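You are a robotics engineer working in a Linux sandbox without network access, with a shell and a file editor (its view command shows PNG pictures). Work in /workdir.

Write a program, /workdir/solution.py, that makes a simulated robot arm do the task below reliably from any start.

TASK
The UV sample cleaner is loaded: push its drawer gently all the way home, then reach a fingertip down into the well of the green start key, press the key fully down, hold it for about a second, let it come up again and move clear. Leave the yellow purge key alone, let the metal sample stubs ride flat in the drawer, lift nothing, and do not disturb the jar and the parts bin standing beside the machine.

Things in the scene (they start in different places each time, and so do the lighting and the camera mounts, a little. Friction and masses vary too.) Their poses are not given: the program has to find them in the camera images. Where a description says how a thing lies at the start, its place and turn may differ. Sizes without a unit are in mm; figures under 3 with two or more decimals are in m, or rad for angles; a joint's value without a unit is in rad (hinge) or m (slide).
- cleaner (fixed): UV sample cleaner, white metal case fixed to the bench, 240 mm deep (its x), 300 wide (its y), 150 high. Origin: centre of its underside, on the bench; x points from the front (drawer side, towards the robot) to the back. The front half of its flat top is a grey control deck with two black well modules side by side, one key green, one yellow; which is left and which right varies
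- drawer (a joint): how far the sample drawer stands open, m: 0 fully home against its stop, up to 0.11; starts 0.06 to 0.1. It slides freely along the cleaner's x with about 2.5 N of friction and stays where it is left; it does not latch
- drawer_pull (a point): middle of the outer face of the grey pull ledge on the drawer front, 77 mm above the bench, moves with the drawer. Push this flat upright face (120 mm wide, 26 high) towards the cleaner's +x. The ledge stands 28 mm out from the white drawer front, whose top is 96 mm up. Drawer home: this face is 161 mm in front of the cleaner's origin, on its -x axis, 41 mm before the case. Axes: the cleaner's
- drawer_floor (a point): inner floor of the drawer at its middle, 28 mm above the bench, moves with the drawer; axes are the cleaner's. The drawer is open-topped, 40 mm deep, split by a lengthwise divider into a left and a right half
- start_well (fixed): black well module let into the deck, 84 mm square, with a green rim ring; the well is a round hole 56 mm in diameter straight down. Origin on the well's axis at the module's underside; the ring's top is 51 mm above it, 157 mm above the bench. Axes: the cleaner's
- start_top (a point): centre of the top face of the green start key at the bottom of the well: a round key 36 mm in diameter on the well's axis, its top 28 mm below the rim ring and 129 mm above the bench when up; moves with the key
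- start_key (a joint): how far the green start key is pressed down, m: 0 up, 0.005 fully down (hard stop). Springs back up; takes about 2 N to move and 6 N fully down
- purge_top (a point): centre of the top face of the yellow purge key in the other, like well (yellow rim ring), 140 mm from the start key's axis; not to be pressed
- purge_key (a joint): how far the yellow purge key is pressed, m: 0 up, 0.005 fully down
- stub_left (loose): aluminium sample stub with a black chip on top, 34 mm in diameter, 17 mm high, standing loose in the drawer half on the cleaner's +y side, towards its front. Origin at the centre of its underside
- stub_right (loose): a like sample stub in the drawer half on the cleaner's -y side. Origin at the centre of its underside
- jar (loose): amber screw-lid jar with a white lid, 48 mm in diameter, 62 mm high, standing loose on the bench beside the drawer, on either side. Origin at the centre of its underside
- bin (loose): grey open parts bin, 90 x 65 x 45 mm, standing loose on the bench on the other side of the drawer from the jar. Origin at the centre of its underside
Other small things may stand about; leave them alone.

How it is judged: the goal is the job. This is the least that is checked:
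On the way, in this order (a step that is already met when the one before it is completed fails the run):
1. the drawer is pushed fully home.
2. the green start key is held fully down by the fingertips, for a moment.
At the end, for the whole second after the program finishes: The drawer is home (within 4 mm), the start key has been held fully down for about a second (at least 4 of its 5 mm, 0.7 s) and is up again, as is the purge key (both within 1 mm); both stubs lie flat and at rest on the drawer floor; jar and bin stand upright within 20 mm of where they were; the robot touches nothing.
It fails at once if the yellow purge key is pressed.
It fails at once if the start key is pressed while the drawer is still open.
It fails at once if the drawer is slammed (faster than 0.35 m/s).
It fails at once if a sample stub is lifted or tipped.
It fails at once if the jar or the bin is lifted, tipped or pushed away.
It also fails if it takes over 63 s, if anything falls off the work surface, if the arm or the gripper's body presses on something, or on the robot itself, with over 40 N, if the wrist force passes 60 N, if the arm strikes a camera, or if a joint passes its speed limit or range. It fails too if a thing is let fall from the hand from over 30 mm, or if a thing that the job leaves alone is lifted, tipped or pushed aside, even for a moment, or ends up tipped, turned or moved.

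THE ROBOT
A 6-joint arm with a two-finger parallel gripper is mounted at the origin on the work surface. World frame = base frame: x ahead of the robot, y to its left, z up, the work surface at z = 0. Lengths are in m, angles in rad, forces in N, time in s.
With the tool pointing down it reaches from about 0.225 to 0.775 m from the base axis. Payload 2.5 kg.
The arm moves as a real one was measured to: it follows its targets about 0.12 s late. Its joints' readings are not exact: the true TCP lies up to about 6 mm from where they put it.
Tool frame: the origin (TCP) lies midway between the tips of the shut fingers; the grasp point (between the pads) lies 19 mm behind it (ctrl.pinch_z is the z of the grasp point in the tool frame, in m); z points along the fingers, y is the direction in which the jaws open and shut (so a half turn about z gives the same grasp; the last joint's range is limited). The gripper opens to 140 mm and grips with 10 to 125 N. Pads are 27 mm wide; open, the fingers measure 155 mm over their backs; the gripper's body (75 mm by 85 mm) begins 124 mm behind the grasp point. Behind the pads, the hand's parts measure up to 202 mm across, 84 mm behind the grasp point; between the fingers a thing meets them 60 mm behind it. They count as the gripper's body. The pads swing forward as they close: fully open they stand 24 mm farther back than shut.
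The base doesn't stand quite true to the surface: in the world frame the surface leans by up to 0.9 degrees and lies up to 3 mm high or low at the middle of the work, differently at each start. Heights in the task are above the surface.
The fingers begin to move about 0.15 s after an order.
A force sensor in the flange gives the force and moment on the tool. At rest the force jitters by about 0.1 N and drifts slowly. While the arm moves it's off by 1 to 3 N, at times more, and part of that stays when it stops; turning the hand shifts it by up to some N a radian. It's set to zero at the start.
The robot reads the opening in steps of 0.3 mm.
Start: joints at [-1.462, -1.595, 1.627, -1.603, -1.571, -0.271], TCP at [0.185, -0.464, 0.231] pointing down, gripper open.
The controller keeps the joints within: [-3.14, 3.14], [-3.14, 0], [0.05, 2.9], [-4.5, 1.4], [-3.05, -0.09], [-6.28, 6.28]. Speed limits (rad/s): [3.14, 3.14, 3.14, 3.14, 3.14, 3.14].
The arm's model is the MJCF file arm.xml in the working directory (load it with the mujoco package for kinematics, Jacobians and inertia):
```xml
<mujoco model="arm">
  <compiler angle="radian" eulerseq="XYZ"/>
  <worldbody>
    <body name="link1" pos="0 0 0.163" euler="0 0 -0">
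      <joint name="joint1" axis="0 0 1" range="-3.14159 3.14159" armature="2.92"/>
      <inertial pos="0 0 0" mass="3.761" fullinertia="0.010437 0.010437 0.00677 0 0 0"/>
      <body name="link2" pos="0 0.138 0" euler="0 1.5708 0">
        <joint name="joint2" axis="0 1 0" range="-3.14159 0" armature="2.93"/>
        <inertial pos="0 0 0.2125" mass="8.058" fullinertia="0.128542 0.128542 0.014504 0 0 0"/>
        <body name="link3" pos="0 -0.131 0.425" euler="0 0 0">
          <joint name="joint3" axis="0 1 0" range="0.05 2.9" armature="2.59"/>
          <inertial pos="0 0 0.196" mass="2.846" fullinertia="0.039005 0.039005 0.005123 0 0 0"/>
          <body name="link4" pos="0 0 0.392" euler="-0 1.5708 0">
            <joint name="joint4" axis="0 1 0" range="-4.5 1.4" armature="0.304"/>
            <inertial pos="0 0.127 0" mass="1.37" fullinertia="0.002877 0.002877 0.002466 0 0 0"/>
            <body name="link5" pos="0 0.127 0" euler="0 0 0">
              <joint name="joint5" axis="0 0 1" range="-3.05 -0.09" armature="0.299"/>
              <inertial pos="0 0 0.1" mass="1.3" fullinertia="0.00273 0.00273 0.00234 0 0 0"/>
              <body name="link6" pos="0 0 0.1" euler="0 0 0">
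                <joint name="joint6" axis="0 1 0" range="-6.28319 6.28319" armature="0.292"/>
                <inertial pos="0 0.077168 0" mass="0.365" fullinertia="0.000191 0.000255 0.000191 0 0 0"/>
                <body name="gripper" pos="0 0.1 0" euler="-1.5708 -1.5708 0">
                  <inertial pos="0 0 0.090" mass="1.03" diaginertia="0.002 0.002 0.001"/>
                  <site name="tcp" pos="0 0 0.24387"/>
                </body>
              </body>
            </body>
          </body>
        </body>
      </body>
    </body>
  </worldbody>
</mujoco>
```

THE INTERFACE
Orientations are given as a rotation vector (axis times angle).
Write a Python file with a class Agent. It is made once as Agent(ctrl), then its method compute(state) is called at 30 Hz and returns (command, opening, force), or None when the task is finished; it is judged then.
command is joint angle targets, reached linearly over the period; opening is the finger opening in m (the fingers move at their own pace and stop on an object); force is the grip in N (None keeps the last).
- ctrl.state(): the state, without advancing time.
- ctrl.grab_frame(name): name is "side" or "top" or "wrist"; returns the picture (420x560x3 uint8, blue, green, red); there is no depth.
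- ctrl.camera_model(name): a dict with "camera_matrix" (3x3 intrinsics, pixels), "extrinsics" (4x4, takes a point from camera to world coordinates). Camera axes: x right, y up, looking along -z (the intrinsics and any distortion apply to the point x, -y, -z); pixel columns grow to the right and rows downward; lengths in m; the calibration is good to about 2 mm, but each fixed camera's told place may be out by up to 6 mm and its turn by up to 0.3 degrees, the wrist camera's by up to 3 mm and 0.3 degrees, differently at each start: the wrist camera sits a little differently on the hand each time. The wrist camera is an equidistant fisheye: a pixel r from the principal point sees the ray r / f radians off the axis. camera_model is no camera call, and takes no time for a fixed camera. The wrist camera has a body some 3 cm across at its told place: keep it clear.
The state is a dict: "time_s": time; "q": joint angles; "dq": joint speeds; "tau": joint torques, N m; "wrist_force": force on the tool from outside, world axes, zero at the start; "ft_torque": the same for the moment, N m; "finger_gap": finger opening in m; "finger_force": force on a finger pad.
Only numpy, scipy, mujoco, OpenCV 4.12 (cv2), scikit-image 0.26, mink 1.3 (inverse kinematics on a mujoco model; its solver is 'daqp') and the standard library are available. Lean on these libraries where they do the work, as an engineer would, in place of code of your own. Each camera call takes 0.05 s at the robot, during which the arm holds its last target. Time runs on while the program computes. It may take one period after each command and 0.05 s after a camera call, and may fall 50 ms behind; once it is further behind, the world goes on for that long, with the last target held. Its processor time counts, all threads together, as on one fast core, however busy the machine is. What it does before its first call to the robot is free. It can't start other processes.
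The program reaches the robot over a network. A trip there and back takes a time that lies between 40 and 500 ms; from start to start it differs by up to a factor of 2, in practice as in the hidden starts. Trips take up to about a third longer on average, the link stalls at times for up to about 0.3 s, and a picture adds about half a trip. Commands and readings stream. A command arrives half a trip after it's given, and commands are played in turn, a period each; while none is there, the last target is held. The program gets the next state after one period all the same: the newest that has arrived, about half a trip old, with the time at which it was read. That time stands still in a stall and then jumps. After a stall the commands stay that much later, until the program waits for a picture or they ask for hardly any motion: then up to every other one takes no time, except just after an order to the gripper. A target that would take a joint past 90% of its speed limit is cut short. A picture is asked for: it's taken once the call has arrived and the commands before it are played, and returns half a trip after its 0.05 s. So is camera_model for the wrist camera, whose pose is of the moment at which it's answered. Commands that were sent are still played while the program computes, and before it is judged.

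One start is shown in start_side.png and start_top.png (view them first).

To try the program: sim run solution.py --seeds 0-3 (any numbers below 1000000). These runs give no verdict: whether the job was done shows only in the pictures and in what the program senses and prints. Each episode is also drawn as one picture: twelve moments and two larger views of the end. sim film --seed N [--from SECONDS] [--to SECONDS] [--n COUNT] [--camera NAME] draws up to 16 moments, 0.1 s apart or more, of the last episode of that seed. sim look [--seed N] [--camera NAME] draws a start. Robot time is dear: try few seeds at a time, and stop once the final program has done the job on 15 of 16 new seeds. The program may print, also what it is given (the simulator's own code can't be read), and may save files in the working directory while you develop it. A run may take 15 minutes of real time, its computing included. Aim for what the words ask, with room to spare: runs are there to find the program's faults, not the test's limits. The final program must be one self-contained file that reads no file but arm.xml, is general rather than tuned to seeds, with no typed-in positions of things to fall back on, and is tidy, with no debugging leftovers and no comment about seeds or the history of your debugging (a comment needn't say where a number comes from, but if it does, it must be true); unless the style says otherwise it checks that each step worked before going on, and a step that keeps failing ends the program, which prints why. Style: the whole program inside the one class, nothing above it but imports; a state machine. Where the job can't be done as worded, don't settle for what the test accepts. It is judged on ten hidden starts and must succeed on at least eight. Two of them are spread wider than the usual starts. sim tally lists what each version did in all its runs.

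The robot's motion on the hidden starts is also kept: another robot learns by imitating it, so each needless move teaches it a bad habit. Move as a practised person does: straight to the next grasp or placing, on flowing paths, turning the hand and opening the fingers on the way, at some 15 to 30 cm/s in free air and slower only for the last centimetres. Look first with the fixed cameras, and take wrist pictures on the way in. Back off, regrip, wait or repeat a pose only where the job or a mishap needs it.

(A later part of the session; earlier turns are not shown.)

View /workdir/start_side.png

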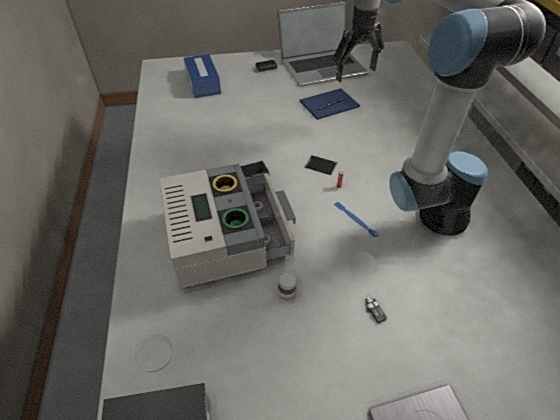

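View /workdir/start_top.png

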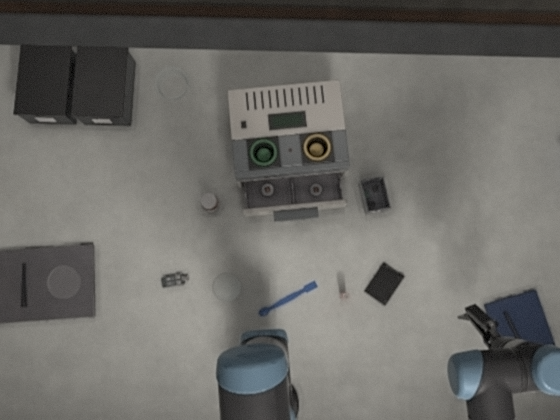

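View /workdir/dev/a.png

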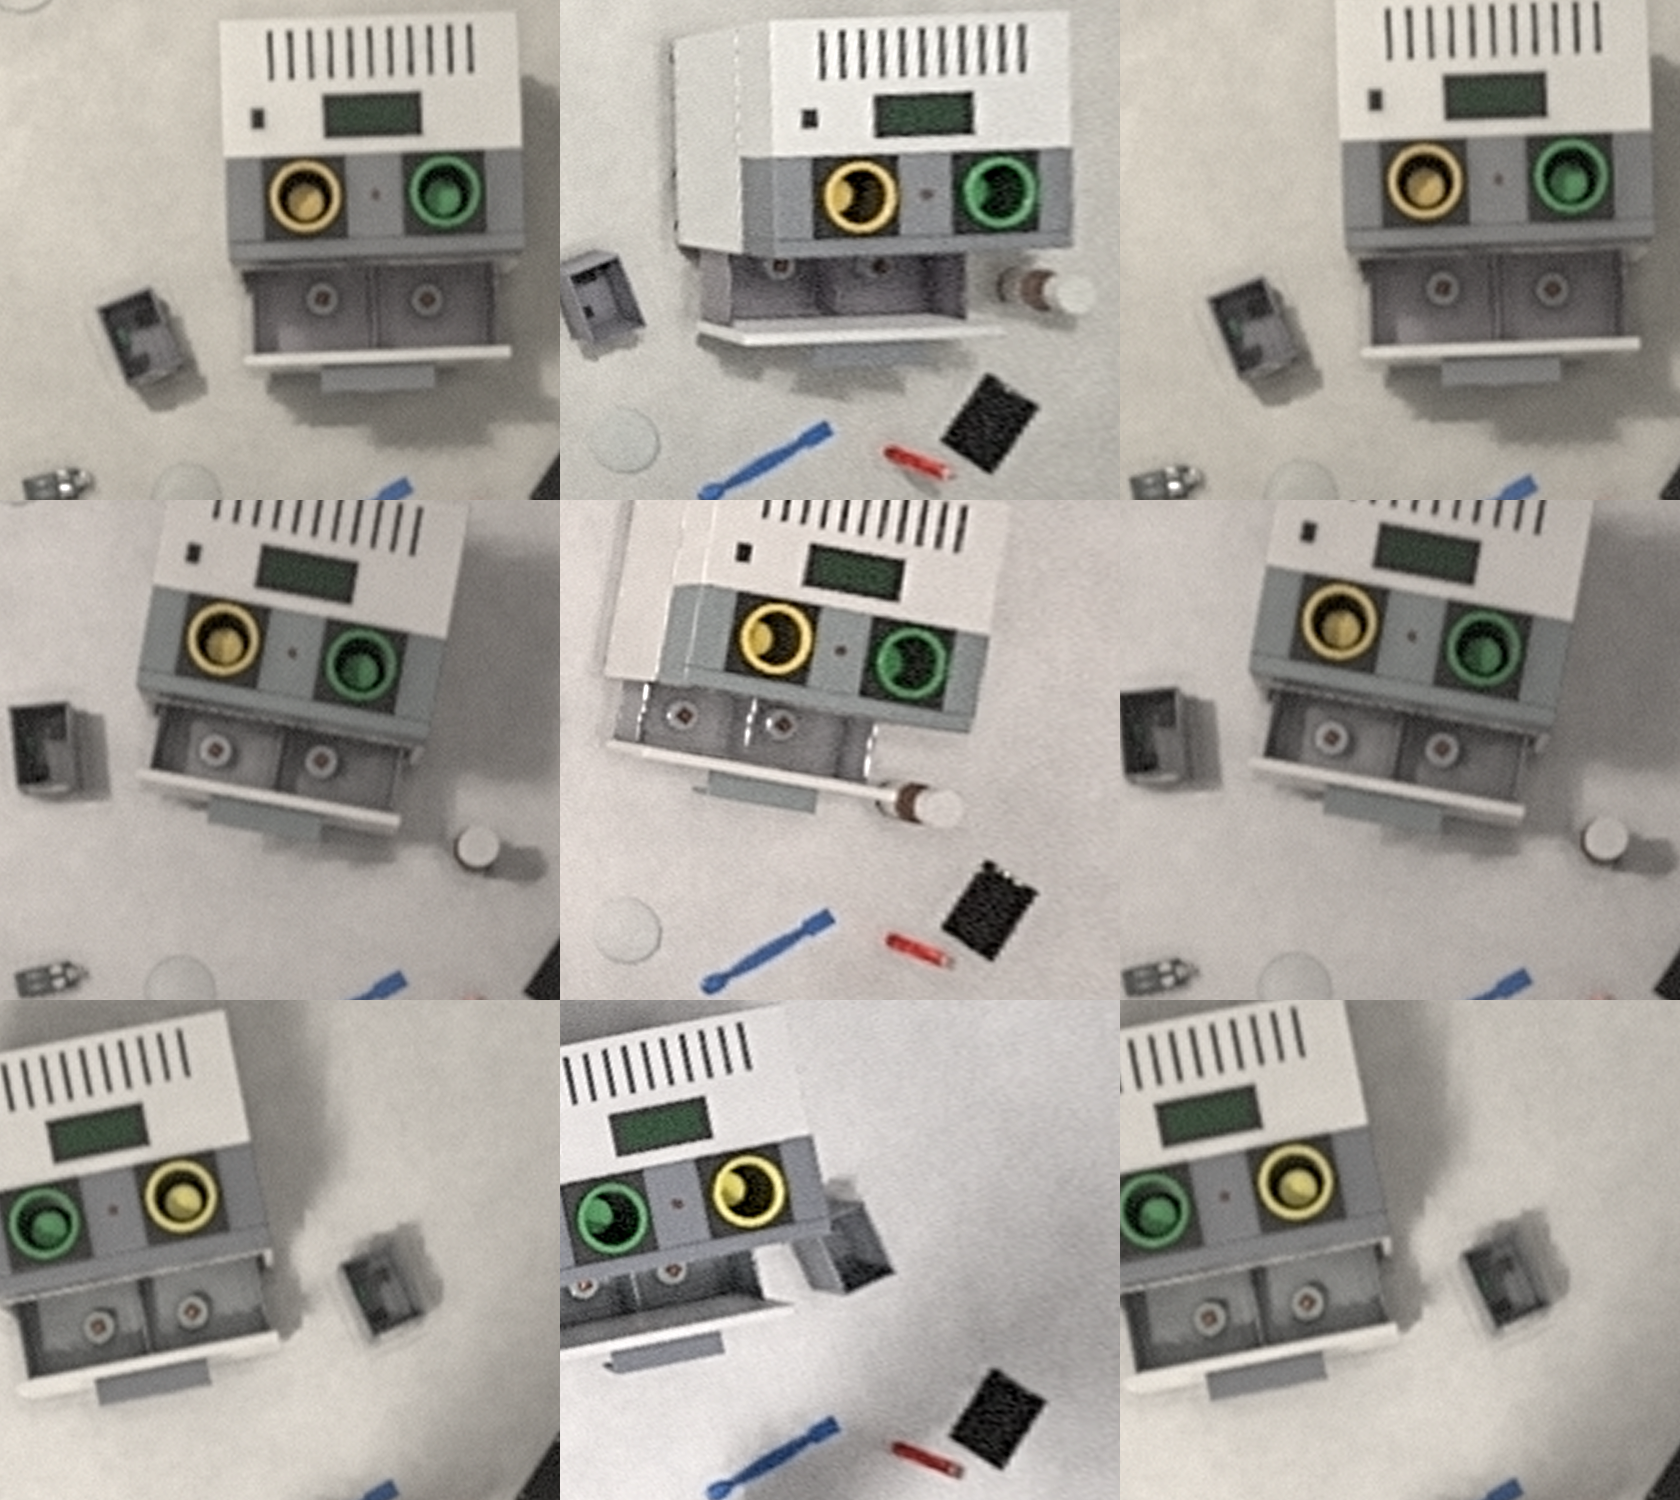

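```bash
cd /workdir; cat > solution.py <<'E'
import cv2
import mink
import mujoco
import numpy as np
from scipy.interpolate import BSpline
from scipy.ndimage import uniform_filter1d
from scipy.spatial.transform import Rotation
from skimage.feature import peak_local_max


class Agent:
    DT = 1 / 30
    UP = np.array([0.0, 0.0, 1.0])

    WELL_SPACING = 0.140
    WELL_X = -0.060
    RING_RADII = (0.028, 0.036)
    RING_Z = 0.157
    KEY_DEPTH = 0.028
    KEY_TRAVEL = 0.005
    PULL_HOME_X = -0.161
    PULL_DEPTH = 0.028
    FRONT_Z = 0.096

    PAD_HALF_WIDTH = 0.0135
    PUSH_Z = 0.066
    HOVER = 0.040
    GRIP = 60.0

    FREE_SPEED = 0.28
    PUSH_SPEED = 0.07
    CREEP_SPEED = 0.005
    ACCEL = 0.6

    def __init__(self, ctrl):
        self.ctrl = ctrl
        model = mujoco.MjModel.from_xml_path("arm.xml")
        self.measured = mink.Configuration(model)
        self.commanded = mink.Configuration(model)
        self.task = mink.FrameTask("tcp", "site", position_cost=1.0, orientation_cost=0.5)
        self.limits = [mink.ConfigurationLimit(model)]
        self.phase = self.look
        self.pose = None
        self.plan = None

    def compute(self, state):
        self.sense(state)
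        if self.pose is None:
            self.commanded.update(state["q"])
            self.pose = np.append(self.tip, np.arctan2(self.hand[1, 0], self.hand[0, 0]))
        self.phase = self.phase()
        if self.phase is None:
            return None
        return self.joint_targets(), 0.0, self.GRIP

    def look(self):
        self.mount = None
        pairs = []
        for name in ("side", "top"):
            image, cam = self.ctrl.grab_frame(name), self.ctrl.camera_model(name)
            pairs.append(self.find_wells(image, cam, np.array([0.6, 0, self.RING_Z]), (0.35, 0.5), 0.0025))
        self.wrist = self.ctrl.camera_model("wrist")
        self.mount = np.linalg.inv(self.hand) @ self.wrist["extrinsics"]
        print(pairs)
        self.place_cleaner(*np.mean(pairs, axis=0))
        self.opening = self.drawer_opening(image, cam)
        print(self.opening)
        home = self.PULL_HOME_X - self.PAD_HALF_WIDTH
        x = home - self.opening
        z = self.PUSH_Z
        start = self.pose[:3]
        over = self.at(x - 0.05, 0, z + 0.09)
        pts = [start, (start + over) / 2 + 0.03 * self.UP, over, self.at(x - 0.05, 0, z), self.at(x - 0.02, 0, z), self.at(x, 0, z), self.at(home + 0.02, 0, z)]
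        self.plan_path(pts, [(self.opening + 0.03, self.PUSH_SPEED), (0.032, self.CREEP_SPEED)], self.opening + 0.06)
        self.rest = self.force
        return self.push

    def push(self):
        if -(self.force - self.rest) @ self.ahead > 14 or not self.advance():
            self.t0 = self.time
            return self.dwell
        return self.push

    def dwell(self):
        if self.time - self.t0 < 0.5:
            return self.dwell
        self.ctrl.grab_frame("wrist")
        here = self.pose[:3]
        hover = self.well + self.HOVER * self.UP
        back = here - 0.015 * self.ahead
        top = np.append(back[:2], hover[2] + 0.015)
        self.plan_path([here, back + 0.01 * self.UP, top, hover + 0.01 * self.UP - 0.02 * self.ahead, hover])
        return self.rise

    def rise(self):
        return self.rise if self.advance() else self.aim

    def aim(self):
        image = self.ctrl.grab_frame("wrist")
        self.sense(self.ctrl.state())
        cam = dict(self.wrist, extrinsics=self.hand @ self.mount, fisheye=True)
        pair = self.find_wells(image, cam, self.at(self.WELL_X, 0, self.RING_Z), (0.09, 0.14), 0.001)
        eye = cam["extrinsics"][:3, 3]
        pair = eye + (pair - eye) * self.WELL_SPACING / np.linalg.norm(pair[0] - pair[1])
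        print(pair, self.well)
        self.place_cleaner(*pair)
        w = self.well
        self.plan_path([self.pose[:3], w + 0.025 * self.UP, w + 0.01 * self.UP, w - 0.01 * self.UP, w - 0.045 * self.UP], [(0.045, 0.06), (0.022, self.CREEP_SPEED)])
        self.rest = self.force
        return self.press

    def press(self):
        if (self.force - self.rest)[2] > 12 or not self.advance():
            self.t0 = self.time
            return self.hold
        return self.press

    def hold(self):
        if self.time - self.t0 < 0.85:
            return self.hold
        self.plan_path([self.pose[:3], self.pose[:3] + 0.09 * self.UP])
        return self.clear

    def clear(self):
        return self.clear if self.advance() else None

    # ---------------------------------------------------------------- motion

    def sense(self, state):
        self.measured.update(state["q"])
        self.hand = self.measured.get_transform_frame_to_world("tcp", "site").as_matrix()
        self.tip = self.hand[:3, 3]
        self.force = np.array(state["wrist_force"])
        self.time = state["time_s"]

    def joint_targets(self):
        turn = Rotation.from_euler("xz", [np.pi, self.pose[3]]).as_matrix()
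        self.task.set_target(mink.SE3.from_rotation_and_translation(mink.SO3.from_matrix(turn), self.pose[:3]))
        for _ in range(2):
            speed = mink.solve_ik(self.commanded, [self.task], self.DT, "daqp", damping=1e-6, limits=self.limits)
            self.commanded.integrate_inplace(speed, self.DT)
        return self.commanded.q

    def plan_path(self, points, zones=(), straight=0.0):
        degree = min(3, len(points) - 1)
        knots = np.r_[[0] * degree, np.linspace(0, 1, len(points) - degree + 1), [1] * degree]
        curve = BSpline(knots, np.array(points), degree)
        u = np.linspace(0, 1, 600)
        xyz, d1, d2 = curve(u), curve(u, 1), curve(u, 2)
        ds = np.linalg.norm(np.diff(xyz, axis=0), axis=1)
        s = np.r_[0, np.cumsum(ds)]
        bend = np.linalg.norm(np.cross(d1, d2), axis=1) / (np.linalg.norm(d1, axis=1) ** 3 + 1e-12)
        v = np.minimum(self.FREE_SPEED, np.sqrt(self.ACCEL / (bend + 1e-6)))
        for length, speed in zones:
            v = np.minimum(v, speed + np.maximum(s[-1] - length - s, 0) / 0.2)
        v[[0, -1]] = 0
        gain = 2 * self.ACCEL * s
        square = np.minimum(np.minimum.accumulate(v**2 - gain) + gain,
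                            np.minimum.accumulate((v**2 + gain)[::-1])[::-1] - gain)
        v = np.sqrt(np.maximum(square, 0))
        t = np.r_[0, np.cumsum(2 * ds / (v[1:] + v[:-1] + 1e-9))]
        along = np.interp(np.arange(-2 * self.DT, t[-1] + 3 * self.DT, self.DT), t, s)
        along = uniform_filter1d(along, 5, mode="nearest")
        share = np.clip(along / (s[-1] - straight), 0, 1)
        yaw = self.pose[3] + (self.yaw - self.pose[3]) * share**2 * (3 - 2 * share)
        self.plan = list(np.column_stack([curve(np.interp(along, s, u)), yaw]))

    def advance(self):
        if not self.plan:
            return False
        self.pose = self.plan.pop(0)
        return True

    # ---------------------------------------------------------------- vision

    def place_cleaner(self, green, yellow):
        middle = (green + yellow) / 2
        ahead = np.cross(green - yellow, self.UP)
        self.ahead = ahead / np.linalg.norm(ahead) * np.sign(ahead @ middle)
        self.left = np.cross(self.UP, self.ahead)
        self.yaw = np.arctan2(self.ahead[1], self.ahead[0])
        self.origin = middle - self.WELL_X * self.ahead - self.RING_Z * self.UP
        self.well = green

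    def at(self, x, y, z):
        return self.origin + np.multiply.outer(x, self.ahead) + np.multiply.outer(y, self.left) + z * self.UP

    @staticmethod
    def sample(image, cam, points):
        pose, k = cam["extrinsics"], cam["camera_matrix"]
        rays = (points - pose[:3, 3]) @ pose[:3, :3] * [1, -1, -1]
        xy = rays[..., :2] / rays[..., 2:]
        if cam.get("fisheye"):
            r = np.linalg.norm(xy, axis=-1, keepdims=True) + 1e-9
            xy = xy * np.arctan(r) / r
        pixels = (xy * k.diagonal()[:2] + k[:2, 2]).astype(np.float32)
        return cv2.remap(image, pixels, None, cv2.INTER_LINEAR).astype(np.float32)

    def find_wells(self, image, cam, centre, reach, cell):
        x, y = np.meshgrid(*(np.arange(-r, r, cell) for r in reach), indexing="ij")
        points = centre + np.dstack([x, y, 0 * x])
        b, g, r = cv2.split(self.sample(image, cam, points))
        light = np.maximum(g, r) + 25
        tints = (g - np.maximum(r, b)) / light, (np.minimum(r, g) - b) / light

        inner, outer = self.RING_RADII
        n = int((outer + 0.008) / cell)
        radius = cell * np.hypot(*np.mgrid[-n:n + 1, -n:n + 1])
        ring, band = (np.clip(0.5 + (half - abs(radius - (inner + outer) / 2)) / cell, 0, 1)
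                      for half in ((outer - inner) / 2, outer - inner))
        kernel = ring / ring.sum() - (band - ring) / (band - ring).sum()

        found = []
        for tint in tints:
            score = cv2.filter2D(np.clip(tint, 0, 0.4), -1, kernel)
            peaks = []
            for i, j in peak_local_max(score, min_distance=3, num_peaks=5, threshold_abs=0.02):
                shift = [(lo - hi) / (2 * (lo - 2 * mid + hi) - 1e-9)
                         for lo, mid, hi in (score[i - 1:i + 2, j], score[i, j - 1:j + 2])]
                peaks.append((score[i, j], points[i, j] + cell * np.array([*shift, 0])))
            found.append(peaks)
        pairs = [(a * b, p, q) for a, p in found[0] for b, q in found[1]
                 if abs(np.linalg.norm(p - q) - self.WELL_SPACING) < 0.012]
        self.dbg = [[round(float(a), 3) for a, _ in f] for f in found]
        return np.array(max(pairs, key=lambda pair: pair[0])[1:]) if pairs else None

    def drawer_opening(self, image, cam):
        openings = np.arange(0.0, 0.16, 0.001)
        face = self.PULL_HOME_X + self.PULL_DEPTH
        x, y = np.meshgrid(face - openings + 0.025, np.linspace(-0.055, 0.055, 45), indexing="ij")
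        rows = np.median(self.sample(image, cam, self.at(x, y, self.FRONT_Z)).mean(axis=2), axis=1)
        band = uniform_filter1d(np.log(rows + 1), 10)
        n = len(openings) - 40
        inside, front, ledge = band[6:6 + n], band[19:19 + n], band[36:36 + n]
        contrast = np.minimum(front - inside, front - ledge)
        contrast[:30] = 0
        self.dbg = contrast.max()
        return openings[np.argmax(uniform_filter1d(contrast, 5))]
E
cat > dev/t.py <<'E'
import sys;sys.path.insert(0,'.')
import pickle,glob,numpy as np,time
from solution import Agent
np.set_printoptions(precision=4,suppress=True)
a=Agent(None)
for f in sorted(glob.glob('dev/p_*.pkl')):
    d=pickle.load(open(f,'rb'));P=[]
    for n in('side','top'):
        t=time.process_time();p=a.find_wells(d[n],d[n+'_m'],np.array([.6,0,.157]),(.35,.5),.0025);P.append(p)
        print(n,p[:,:2].ravel(),np.linalg.norm(p[0]-p[1]),a.dbg,time.process_time()-t)
    a.place_cleaner(*p);print(a.drawer_opening(d['top'],d['top_m']),a.dbg,a.origin,a.yaw)
E
python dev/t.py
cat > dev/wrap.txt <<'E'


import pickle as _pk, time as _tm
_Base = Agent
class _Spy:
    def __init__(s, c): s.c=c; s.pics=[]; s.pinch_z=c.pinch_z
    def state(s): return s.c.state()
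    def camera_model(s,n):
        m=s.c.camera_model(n); s.pics.append((n+'_m',m,None)); return m
    def grab_frame(s,n):
        im=s.c.grab_frame(n); s.pics.append((n,im,s.c.state())); return im
class Agent(_Base):
    def __init__(s, ctrl):
        super().__init__(_Spy(ctrl)); s._log=[]
    def compute(s, st):
        ph=s.phase.__name__
        out=super().compute(st)
        s._log.append((ph,st,s.tip.copy(),s.pose.copy()))
        if out is None:
            tag='%d'%(_tm.time_ns()//1000); print('log',tag)
            _pk.dump(dict(log=s._log,pics=s.ctrl.pics,at={k:v for k,v in vars(s).items() if isinstance(v,(np.ndarray,float))}),open('/workdir/dev/r_%s.pkl'%tag,'wb'))
        return out
E
cat solution.py dev/wrap.txt > logged.py
```

```text
side [ 0.6109 -0.1292  0.6048  0.0102] 0.1395282943536917 [[0.045, 0.032], [0.061, 0.045]] 0.02644172999999994
top [ 0.6152 -0.1483  0.6119 -0.0056] 0.1427346890599949 [[0.034], [0.036, 0.033]] 0.020869419999999916
0.094 0.5027008 [ 0.6736 -0.0756  0.    ] 0.022717479447993624
side [ 0.639  -0.0427  0.6649  0.0931] 0.13819594532087567 [[0.044, 0.034, 0.031], [0.06, 0.049, 0.047]] 0.020479449999999844
top [ 0.6404 -0.0655  0.6693  0.0778] 0.14621290881751603 [[0.027], [0.039, 0.035]] 0.019542539999999997
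0.076 0.45747948 [ 0.7137 -0.0057  0.    ] -0.19861109079583908
side [0.5831 0.2551 0.6057 0.1196] 0.1373685632745765 [[0.044], [0.066, 0.054]] 0.020132719999999882
top [0.5794 0.2621 0.6126 0.1205] 0.1454416416359343 [[0.032, 0.029], [0.045, 0.036]] 0.01963260999999994
0.088 0.5599432 [0.6544 0.205  0.    ] 0.22978516961713535
side [ 0.601  -0.1231  0.6295  0.0115] 0.13757933061244282 [[0.04, 0.031], [0.063, 0.054]] 0.019810110000000103
top [ 0.6072 -0.1446  0.642  -0.007 ] 0.14196936539430743 [[0.029], [0.044]] 0.019090569999999918
0.085 0.42438316 [ 0.6828 -0.0905  0.    ] -0.24796795670764152
```

```bash
cd /workdir; cat > dev/t2.py <<'E'
import sys;sys.path.insert(0,'.')
import pickle,glob,numpy as np,cv2
from solution import Agent
d=pickle.load(open(sorted(glob.glob('dev/p_*.pkl'))[0],'rb'))
x,y=np.meshgrid(np.arange(-.07,.07,.0005),np.arange(-.14,.14,.0005),indexing='ij')
R=[]
for n in('top','side'):
    im=Agent.sample(d[n],d[n+'_m'],np.array([.61,-.075,.157])+np.dstack([x,y,0*x]))
    b,g,r=cv2.split(im);l=np.maximum(g,r)+25
    R.append(np.hstack([im*1.4]+[np.dstack([t*600]*3) for t in((g-np.maximum(r,b))/l,(np.minimum(r,g)-b)/l)]))
cv2.imwrite('dev/a.png',np.clip(np.vstack(R),0,255).astype('u1'))
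E
python dev/t2.py
```

View /workdir/dev/a.png

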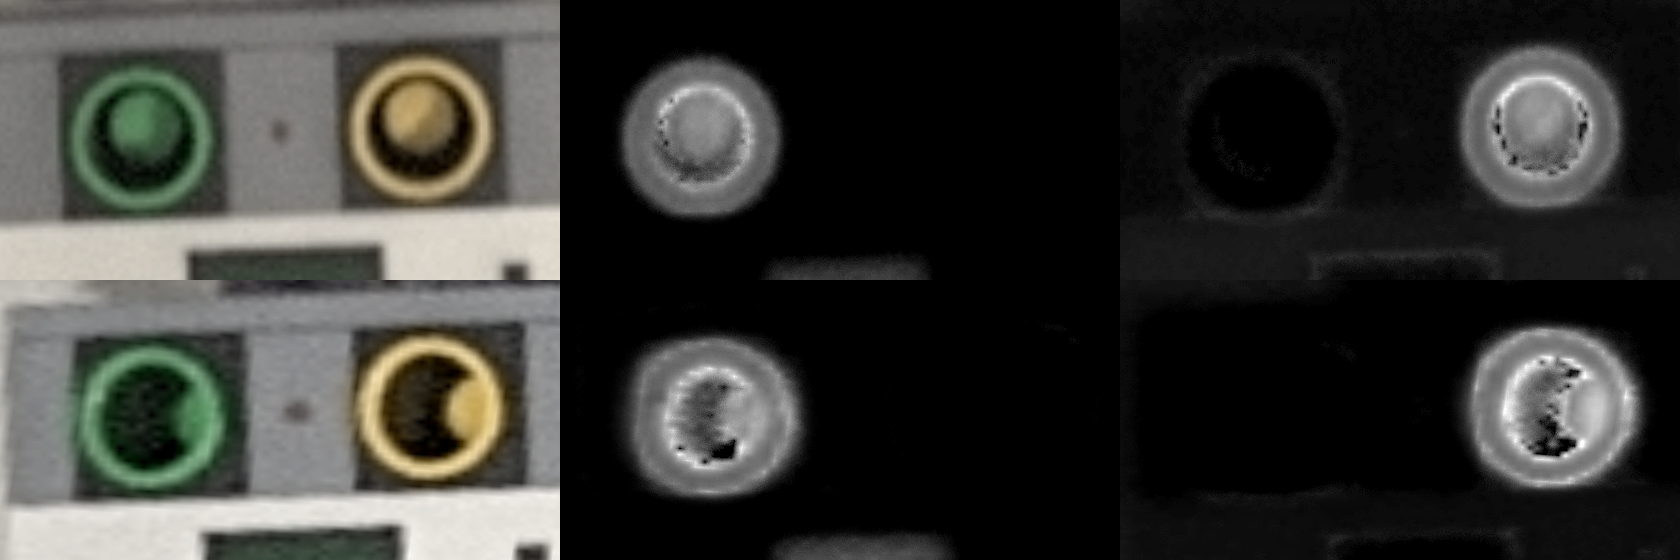

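```bash
cd /workdir; python - <<'E'
s=open('solution.py').read()
s=s.replace('''        found = []
        for tint in tints:
            score = cv2.filter2D(np.clip(tint, 0, 0.4), -1, kernel)
            peaks = []
            for i, j in peak_local_max(score, min_distance=3, num_peaks=5, threshold_abs=0.02):
''','''        score = cv2.filter2D(np.log(light), -1, kernel)
        found = []
        for tint in tints:
            coloured = cv2.filter2D(tint, -1, ring / ring.sum()) > 0.08
            peaks = []
            for i, j in peak_local_max(score * coloured, min_distance=3, num_peaks=5, threshold_abs=0.1):
''')
open('solution.py','w').write(s)
E
python dev/t.py
```

```text
side [ 0.6083 -0.1394  0.6035  0.0003] 0.1398357981728096 [[0.391], [0.533]] 0.02880928000000016
top [ 0.6087 -0.1447  0.6037 -0.0049] 0.1398473755667039 [[0.369], [0.493]] 0.025482400000000016
0.08600000000000001 0.5040574 [ 0.6662 -0.0726  0.    ] 0.035986084404624516
side [ 0.6372 -0.0508  0.6619  0.0846] 0.13760519270089985 [[0.369], [0.601]] 0.02291362000000019
top [ 0.6353 -0.0606  0.6608  0.0773] 0.14019512429710781 [[0.327], [0.504]] 0.023233190000000015
0.069 0.45836973 [ 0.707  -0.0026  0.    ] -0.18271875006155336
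side [0.5823 0.2482 0.6093 0.1119] 0.13897209993991175 [[0.461], [0.616]] 0.022761250000000066
top [0.5768 0.2561 0.6039 0.1191] 0.1396736614094953 [[0.324], [0.491]] 0.02392047999999991
0.081 0.55239725 [0.6492 0.1992 0.    ] 0.19498597141609042
side [ 0.6015 -0.1324  0.6309  0.0021] 0.1377030395393167 [[0.331], [0.561, 0.106]] 0.023413429999999957
top [ 0.6074 -0.1371  0.6377 -0.0004] 0.14009943522513607 [[0.36], [0.554]] 0.023050940000000075
0.081 0.42380667 [ 0.6811 -0.0817  0.    ] -0.21834057467101486
```

```bash
cd /workdir; cat solution.py dev/wrap.txt > logged.py; sim run logged.py --seeds 0; ls pics; python -c "import matplotlib"
```

```text
seed 0: ran (16.92 s)
  peaks (forces smoothed over 0.04 s; joint_speed as a share of its limit): {'wrist_N': 28.35, 'joint_speed': 0.24}
  printed:
    [array([[ 0.60132868, -0.13242021,  0.157     ],
           [ 0.63089952,  0.0020331 ,  0.157     ]]), array([[ 6.07346533e-01, -1.37108703e-01,  1.57000000e-01],
           [ 6.37712884e-01, -3.07509415e-04,  1.57000000e-01]])]
    0.077
    [[ 0.60323267 -0.14118995  0.16257852]
     [ 0.63207527 -0.00419322  0.16257852]] [ 0.60433761 -0.13476446  0.157     ]
    log 1799213327544887
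seed 0 drawn, picture: /workdir/pics/film_5_0.png
1 run
film_5_0.png
look_1.png
Traceback (most recent call last):
  File "<string>", line 1, in <module>
    import matplotlib
ModuleNotFoundError: No module named 'matplotlib'
```

```bash
cd /workdir; cat > dev/l.py <<'E'
import pickle,glob,sys,numpy as np,cv2
np.set_printoptions(precision=1,suppress=True,linewidth=160)
f=sorted(glob.glob('dev/r_*.pkl'))[-1] if len(sys.argv)<3 else 'dev/r_%s.pkl'%sys.argv[2]
d=pickle.load(open(f,'rb'));A=d['at'];R=np.array([A['ahead'],A['left'],[0,0,1]]);o=A['origin']
for i,(ph,st,tip,pose) in enumerate(d['log']):
    if i%int(sys.argv[1])==0: print(i,ph,'%.2f'%st['time_s'],R@(pose[:3]-o)*1e3,R@(tip-o)*1e3,R@st['wrist_force'],'%.1f'%(st['finger_gap']*1e3))
W=[p[1] for p in d['pics'] if p[0]=='wrist']
if W: cv2.imwrite('dev/a.png',cv2.resize(np.hstack(W),None,fx=1.5,fy=1.5))
E
python dev/l.py 3
```

View /workdir/dev/a.png

View /workdir/pics/film_5_0.png

```text
0 look 0.00 [-402.3 -472.3  225.6] [-402.3 -472.3  225.6] [0. 0. 0.] 139.9
3 push 0.56 [-402.2 -471.6  225.6] [-402.3 -472.3  225.6] [-0.3 -0.1  0.1] 139.9
6 push 0.65 [-401.4 -468.1  225.5] [-402.3 -472.3  225.6] [-0.  -0.   0.1] 139.9
9 push 0.72 [-399.7 -459.8  225.2] [-402.3 -472.2  225.6] [-0.2 -0.3 -0.2] 137.8
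12 push 0.84 [-396.6 -445.2  224.6] [-401.8 -470.   225.5] [-0.  -0.  -0.3] 107.3
15 push 0.95 [-392.3 -424.7  223.7] [-400.9 -465.5  225.3] [-0.4 -1.7 -0.4] 80.3
18 push 1.05 [-386.9 -399.3  222.3] [-398.8 -455.8  224.9] [-0.4 -1.  -0.2] 55.1
21 push 1.15 [-381.2 -372.   220.5] [-395.4 -439.9  224.3] [ 0.1 -0.9 -0.2] 30.2
24 push 1.25 [-375.4 -344.7  218.4] [-390.8 -418.3  223.3] [-0.7 -0.9  0.1] 5.0
27 push 1.35 [-369.7 -317.4  215.8] [-385.3 -392.8  221.9] [-1.1  0.2 -1.4] 0.0
30 push 1.45 [-363.9 -290.2  212.9] [-379.5 -365.8  220.1] [-0.6 -1.3 -0.2] 0.0
33 push 1.54 [-358.2 -263.   209.4] [-374.2 -340.8  218.1] [-1.4  0.5 -0.2] 0.0
36 push 1.65 [-352.5 -235.9  205.4] [-368.  -311.3  215.3] [-1.   0.8  0.7] 0.0
39 push 1.75 [-346.8 -208.8  200.8] [-362.2 -284.1  212.2] [-1.8  0.5 -0.6] 0.0
42 push 1.85 [-341.1 -181.9  195.5] [-356.5 -256.9  208.6] [-1.  -0.5 -0.5] 0.0
45 push 1.95 [-335.5 -155.2  189.4] [-350.7 -229.9  204.4] [-0.8 -0.1 -0.6] 0.0
48 push 2.05 [-329.9 -128.7  182.3] [-345.  -202.9  199.6] [-1.2 -0.5  0.2] 0.0
51 push 2.16 [-324.4 -102.5  174. ] [-338.9 -173.8  193.6] [-3.5 -0.9 -0.5] 0.0
54 push 2.26 [-319.   -76.9  164.2] [-333.3 -147.2  187.2] [-2.8 -0.5  0.9] 0.0
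57 push 2.35 [-313.8  -52.   152.5] [-328.2 -123.   180.3] [-3.2 -1.4 -0.4] 0.0
60 push 2.44 [-308.8  -28.6  138.2] [-323.1  -99.2  172.5] [-3.7 -0.6 -0.9] 0.0
63 push 2.55 [-304.6   -9.4  121.5] [-317.3  -71.6  161.4] [-3.8 -1.8  0.2] 0.0
66 push 2.65 [-301.4    2.6  104.1] [-312.1  -47.1  149.1] [-3.6 -1.7  0.3] 0.0
69 push 2.74 [-298.7    7.8   86.6] [-307.7  -26.6  135.5] [-3.8 -0.3 -1. ] 0.0
72 push 2.85 [-294.6    8.3   71.8] [-303.6   -7.6  117.5] [-3.6 -2.1  0.7] 0.0
75 push 2.95 [-287.4    8.2   63.3] [-300.6    2.8  100.2] [-3.8 -1.1  0.6] 0.0
78 push 3.05 [-276.3    8.1   60.5] [-297.6    7.1   83.4] [-4.1 -2.4  0. ] 0.0
81 push 3.15 [-265.3    8.    60.4] [-292.8    8.1   70.6] [-4.6 -2.  -1.2] 0.0
84 push 3.25 [-257.4    7.9   60.4] [-284.6    8.2   63.4] [-4.6 -2.4 -0.3] 0.0
87 push 3.35 [-250.4    7.9   60.4] [-273.8    8.1   61.1] [-4.4 -3.1 -0. ] 0.0
90 push 3.45 [-243.4    7.8   60.4] [-263.9    8.    60.6] [-4.5 -2.2  0.5] 0.0
93 push 3.55 [-236.4    7.7   60.4] [-256.1    7.9   60.4] [-4.2 -2.5 -0.6] 0.0
96 push 3.64 [-229.4    7.7   60.4] [-249.7    7.8   60.4] [-7.5 -2.6  1. ] -0.0
99 push 3.75 [-222.4    7.6   60.4] [-242.1    7.8   60.4] [-7.5 -2.1  1.4] -0.0
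102 push 3.85 [-215.4    7.5   60.4] [-235.1    7.7   60.4] [-7.2 -2.4  2.4] -0.0
105 push 3.95 [-208.4    7.4   60.4] [-228.1    7.6   60.4] [-7.6 -1.9  2. ] -0.0
108 push 4.04 [-201.4    7.4   60.4] [-221.6    7.6   60.4] [-7.4 -2.   2.7] -0.0
111 push 4.15 [-195.4    7.3   60.4] [-214.     7.5   60.4] [-7.4 -2.1  2.5] -0.0
114 push 4.25 [-191.3    7.3   60.4] [-207.     7.4   60.5] [-6.9 -2.4  3.1] -0.0
117 push 4.36 [-188.9    7.2   60.4] [-199.8    7.4   60.5] [-7.2 -2.1  2.2] -0.0
120 push 4.44 [-187.4    7.2   60.4] [-195.3    7.3   60.5] [-6.6 -2.1  2.5] -0.0
123 push 4.55 [-186.4    7.2   60.4] [-191.2    7.3   60.4] [-6.6 -1.6  2.4] -0.0
126 push 4.66 [-185.7    7.2   60.4] [-188.7    7.3   60.4] [-6.9 -2.3  2.4] -0.0
129 push 4.75 [-185.1    7.2   60.4] [-187.4    7.3   60.4] [-6.9 -2.5  2.7] -0.0
132 push 4.85 [-184.6    7.2   60.4] [-186.5    7.2   60.4] [-6.9 -2.4  2.1] -0.0
135 push 4.94 [-184.1    7.2   60.4] [-185.8    7.2   60.4] [-6.9 -1.9  2.3] -0.0
138 push 5.05 [-183.6    7.2   60.4] [-185.2    7.2   60.4] [-7.2 -2.2  2.3] -0.0
141 push 5.15 [-183.1    7.2   60.4] [-184.7    7.2   60.4] [-7.5 -2.3  2.1] -0.0
144 push 5.25 [-182.6    7.2   60.4] [-184.2    7.2   60.4] [-7.2 -2.8  2.4] -0.0
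147 push 5.34 [-182.1    7.2   60.4] [-183.7    7.2   60.5] [-7.1 -2.2  2.4] -0.0
150 push 5.45 [-181.6    7.2   60.4] [-183.2    7.2   60.4] [-7.1 -2.2  2.5] -0.0
153 push 5.55 [-181.1    7.2   60.4] [-182.6    7.2   60.5] [-6.9 -2.2  2.7] -0.0
156 push 5.66 [-180.6    7.2   60.4] [-182.1    7.2   60.5] [-6.8 -2.1  2.2] -0.0
159 push 5.74 [-180.1    7.2   60.4] [-181.7    7.2   60.4] [-6.6 -2.2  2.5] -0.0
162 push 5.86 [-179.6    7.2   60.4] [-181.1    7.2   60.5] [-6.9 -1.9  2.3] -0.0
165 push 5.95 [-179.1    7.2   60.4] [-180.6    7.2   60.5] [-6.6 -2.1  2.3] -0.0
168 push 6.06 [-178.6    7.1   60.4] [-180.1    7.2   60.5] [-6.9 -1.9  2.3] -0.0
171 push 6.15 [-178.1    7.1   60.4] [-179.6    7.2   60.5] [-6.8 -1.9  2.2] -0.0
174 push 6.25 [-177.6    7.1   60.4] [-179.1    7.2   60.5] [-7.  -2.   2.3] -0.0
177 push 6.35 [-177.1    7.1   60.4] [-178.6    7.2   60.5] [-6.9 -1.8  2.5] -0.0
180 push 6.46 [-176.6    7.1   60.4] [-178.1    7.2   60.5] [-6.9 -2.   2.3] -0.0
183 push 6.55 [-176.1    7.1   60.4] [-177.6    7.2   60.5] [-7.1 -2.2  2.5] -0.0
186 push 6.65 [-175.6    7.1   60.4] [-177.1    7.2   60.5] [-7.  -2.   2.3] -0.0
189 push 6.75 [-175.1    7.1   60.4] [-176.6    7.2   60.5] [-6.9 -1.7  2.7] -0.0
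192 push 6.85 [-174.6    7.1   60.4] [-176.1    7.1   60.5] [-6.9 -1.8  2.5] -0.0
195 push 6.95 [-174.1    7.1   60.4] [-175.6    7.1   60.5] [-7.4 -1.8  2.8] -0.0
198 push 7.05 [-173.6    7.1   60.4] [-175.1    7.1   60.5] [-7.1 -2.2  2.6] -0.0
201 push 7.15 [-173.1    7.1   60.4] [-174.6    7.1   60.5] [-7.3 -1.9  2.6] -0.0
204 push 7.25 [-172.6    7.1   60.4] [-174.1    7.1   60.5] [-7.1 -1.8  2.2] -0.0
207 push 7.35 [-172.1    7.1   60.4] [-173.7    7.1   60.5] [-10.   -1.7   5.6] 0.0
210 dwell 7.46 [-171.9    7.1   60.4] [-173.6    7.1   60.5] [-16.4  -2.1  10.6] 0.0
213 dwell 7.54 [-171.9    7.1   60.4] [-173.5    7.1   60.5] [-20.9  -1.7  14.5] 0.0
216 dwell 7.65 [-171.9    7.1   60.4] [-173.5    7.1   60.5] [-25.1  -2.3  17.8] 0.0
219 dwell 7.75 [-171.9    7.1   60.4] [-173.5    7.1   60.5] [-25.9  -2.2  17.8] 0.0
222 dwell 7.85 [-171.9    7.1   60.4] [-173.5    7.1   60.5] [-25.9  -2.3  17.9] 0.0
225 rise 8.14 [-171.9    7.1   60.4] [-173.4    7.1   60.5] [-25.8  -2.2  18.2] 0.0
228 rise 8.23 [-172.7    7.1   61. ] [-173.5    7.1   60.5] [-25.7  -2.1  18.1] 0.0
231 rise 8.34 [-175.9    7.1   64.9] [-173.5    7.1   60.5] [-25.2  -2.1  17.3] 0.0
234 rise 8.44 [-179.7    7.    75.2] [-173.7    7.1   60.7] [-8.9 -2.9 -4.4] -0.0
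237 rise 8.54 [-181.9    6.2   92. ] [-175.1    7.1   63.7] [-3.9 -1.9 -1.1] -0.0
240 rise 8.64 [-181.1    4.2  114.8] [-178.6    7.    71.8] [-4.3 -3.1 -1.3] -0.0
243 rise 8.74 [-175.8    0.1  140.2] [-181.1    6.4   86.3] [-4.  -1.9 -0.9] -0.0
246 rise 8.84 [-166.8   -6.1  161.7] [-181.     4.8  106.9] [-5.3 -1.9 -1.4] -0.0
249 rise 8.94 [-154.6  -14.1  177.2] [-177.     1.4  131.2] [-5.9 -2.8 -0.4] -0.0
252 rise 9.05 [-138.2  -24.8  188.6] [-168.4   -4.6  155.4] [-5.5 -2.9  0.6] -0.0
255 rise 9.14 [-117.3  -37.8  195.8] [-158.3  -11.4  171.4] [-4.3 -1.7  1. ] -0.0
258 rise 9.23 [-96.4 -49.8 198. ] [-144.8  -20.2  183.5] [-5.3 -1.5 -0.2] -0.0
261 rise 9.34 [-79.7 -58.  197. ] [-124.2  -33.1  193.2] [-3.9 -1.6  0.4] -0.0
264 rise 9.44 [-68.  -62.2 194.4] [-104.2  -45.1  197.2] [-4.5 -1.9  1.6] -0.0
267 rise 9.54 [-61.9 -63.4 192.2] [-87.  -54.2 197.3] [-3.7 -2.6 -0.8] -0.0
270 rise 9.63 [-60.3 -63.5 191.4] [-75.3 -59.5 195.7] [-3.3 -2.6  0.2] -0.0
273 aim 9.74 [-60.2 -63.5 191.4] [-60.8 -63.4 191.5] [-4.1 -2.4 -0.1] -0.0
276 press 10.02 [-60.2 -63.7 191.1] [-60.3 -63.5 191.4] [-4.8 -2.5  0.3] -0.0
279 press 10.12 [-60.2 -65.4 188.3] [-60.3 -63.5 191.4] [-4.5 -2.2  0.1] -0.0
282 press 10.22 [-60.  -68.8 180.1] [-60.2 -63.7 191.1] [-4.8 -2.   0.5] -0.0
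285 press 10.32 [-60.  -70.  168.2] [-60.1 -64.9 189.1] [-4.4 -2.4  0.7] -0.0
288 press 10.43 [-60.  -70.  159.1] [-59.9 -67.9 182. ] [-3.9 -2.1  0.9] -0.0
291 press 10.52 [-60.  -70.  152.6] [-59.9 -69.5 172.3] [-4.2 -2.6 -0.1] -0.0
294 press 10.62 [-60.  -70.  146.7] [-60.  -69.9 162.4] [-3.9 -2.7 -0.1] -0.0
297 press 10.72 [-60.  -70.  141.6] [-60.  -70.  155.1] [-4.2 -2.5  1.1] -0.0
300 press 10.82 [-60.  -70.  138.2] [-60.  -70.  148.9] [-4.4 -2.9  0.1] -0.0
303 press 10.92 [-60.  -70.  136.1] [-60.  -70.  143.5] [-3.7 -2.3 -0.4] -0.0
306 press 11.02 [-60.  -70.  134.9] [-60.  -70.  139.5] [-3.9 -2.4 -0.1] -0.0
309 press 11.12 [-60.  -70.  134.2] [-60. -70. 137.] [-4.7 -2.8 -0.3] -0.0
312 press 11.22 [-60.  -70.  133.6] [-60.  -70.  135.4] [-4.9 -2.1 -0.9] -0.0
315 press 11.32 [-60.  -70.  133.1] [-60.  -70.  134.5] [-4.7 -2.6 -0.3] -0.0
318 press 11.43 [-60.  -70.  132.6] [-60.  -70.  133.8] [-4.3 -2.4 -0.3] -0.0
321 press 11.52 [-60.  -70.  132.1] [-60.  -70.  133.3] [-4.5 -2.2 -0.1] -0.0
324 press 11.62 [-60.  -70.  131.6] [-60.  -70.  132.8] [-4.6 -2.2 -0. ] -0.0
327 press 11.72 [-60.  -70.  131.1] [-60.  -70.  132.3] [-4.2 -2.3  0.3] -0.0
330 press 11.82 [-60.  -70.  130.6] [-60.  -70.  131.8] [-4.1 -2.3 -0.1] -0.0
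333 press 11.91 [-60.  -70.  130.1] [-60.  -70.  131.4] [-3.9 -2.3  0.3] -0.0
336 press 12.02 [-60.  -70.  129.6] [-60.  -70.  130.8] [-3.9 -2.4 -0.3] -0.0
339 press 12.12 [-60.  -70.  129.1] [-60.  -70.  130.3] [-3.8 -2.3  0.1] -0.0
342 press 12.22 [-60.  -70.  128.6] [-60.  -70.  129.8] [-4.3 -2.1 -0. ] -0.0
345 press 12.32 [-60.  -70.  128.1] [-60.  -70.  129.3] [-4.5 -1.8  0.1] -0.0
348 press 12.42 [-60.  -70.  127.6] [-60.  -70.  128.8] [-4.8 -2.  -0.1] -0.0
351 press 12.53 [-60.  -70.  127.1] [-60.  -70.  128.4] [-5.1 -1.8  2.1] 0.0
354 press 12.61 [-60.  -70.  126.6] [-60. -70. 128.] [-5.1 -1.8  2.6] 0.0
357 press 12.72 [-60.  -70.  126.1] [-60.  -70.  127.5] [-5.4 -1.7  2.6] 0.0
360 press 12.81 [-60.  -70.  125.6] [-60.  -70.  127.1] [-5.2 -1.1  3.2] 0.0
363 press 12.92 [-60.  -70.  125.1] [-60.  -70.  126.6] [-5.5 -2.   3.6] 0.0
366 press 13.02 [-60.  -70.  124.6] [-60.  -70.  126.1] [-5.2 -1.9  4. ] 0.0
369 press 13.12 [-60.  -70.  124.1] [-59.9 -70.  125.7] [-5.7 -1.7  4.5] 0.0
372 press 13.22 [-60.  -70.  123.6] [-59.9 -70.  125.2] [-6.  -1.9  4.9] 0.0
375 press 13.32 [-60.  -70.  123.1] [-59.9 -70.  124.7] [-6.  -2.2  5.1] 0.0
378 press 13.42 [-60.  -70.  122.6] [-59.9 -70.  124.2] [-6.7 -1.7  5.6] 0.0
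381 press 13.53 [-60.  -70.  122.1] [-59.9 -70.  123.7] [-6.9 -1.6  6.1] 0.0
384 press 13.61 [-60.  -70.  121.6] [-59.9 -70.  123.5] [-9.1 -1.1 11.7] 0.0
387 hold 13.72 [-60.  -70.  121.6] [-59.9 -70.  123.4] [-11.7  -0.9  17.1] 0.0
390 hold 13.82 [-60.  -70.  121.6] [-59.8 -70.  123.3] [-13.2  -0.6  21.5] 0.0
393 hold 13.92 [-60.  -70.  121.6] [-59.8 -70.  123.3] [-14.   -0.5  22.1] 0.0
396 hold 14.02 [-60.  -70.  121.6] [-59.8 -70.  123.3] [-13.9  -0.5  22.4] 0.0
399 hold 14.12 [-60.  -70.  121.6] [-59.8 -70.  123.3] [-13.7  -0.7  22.3] 0.0
402 hold 14.22 [-60.  -70.  121.6] [-59.8 -70.  123.3] [-14.   -0.6  22.3] 0.0
405 hold 14.31 [-60.  -70.  121.6] [-59.8 -70.  123.3] [-13.9  -0.6  22.2] 0.0
408 hold 14.42 [-60.  -70.  121.6] [-59.8 -70.  123.3] [-14.   -0.2  22.4] 0.0
411 hold 14.52 [-60.  -70.  121.6] [-59.8 -70.  123.3] [-14.2  -0.5  22.2] 0.0
414 clear 14.62 [-60.  -70.  121.9] [-59.8 -70.  123.3] [-13.9  -0.6  22. ] 0.0
417 clear 14.71 [-60.  -70.  125.3] [-59.8 -70.  123.3] [-13.8  -0.5  22.2] 0.0
420 clear 14.82 [-60.  -70.  134.3] [-59.9 -70.  123.4] [-12.2  -0.9  17.1] 0.0
423 clear 14.92 [-60.  -70.  149.3] [-60.  -70.  124.7] [-5.4 -2.4  3.8] 0.0
426 clear 15.02 [-60.  -70.  169.3] [-60.1 -70.  130.8] [-4.5 -2.8 -1.8] -0.0
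429 clear 15.12 [-60.  -70.  188.3] [-60.1 -70.  142.9] [-4.4 -1.9 -1. ] 0.0
432 clear 15.22 [-60.  -70.  201.8] [-60.  -70.  160.6] [-4.  -2.1 -1.2] -0.0
435 clear 15.32 [-60.  -70.  209.3] [-59.8 -70.1 179.9] [-4.9 -2.4 -0.2] -0.0
438 clear 15.42 [-60.  -70.  211.5] [-59.7 -70.1 195.6] [-4.6 -2.7  1.3] -0.0
441 clear 15.51 [-60.  -70.  211.6] [-59.7 -70.1 205.1] [-4.2 -2.5  0.4] 0.0
```

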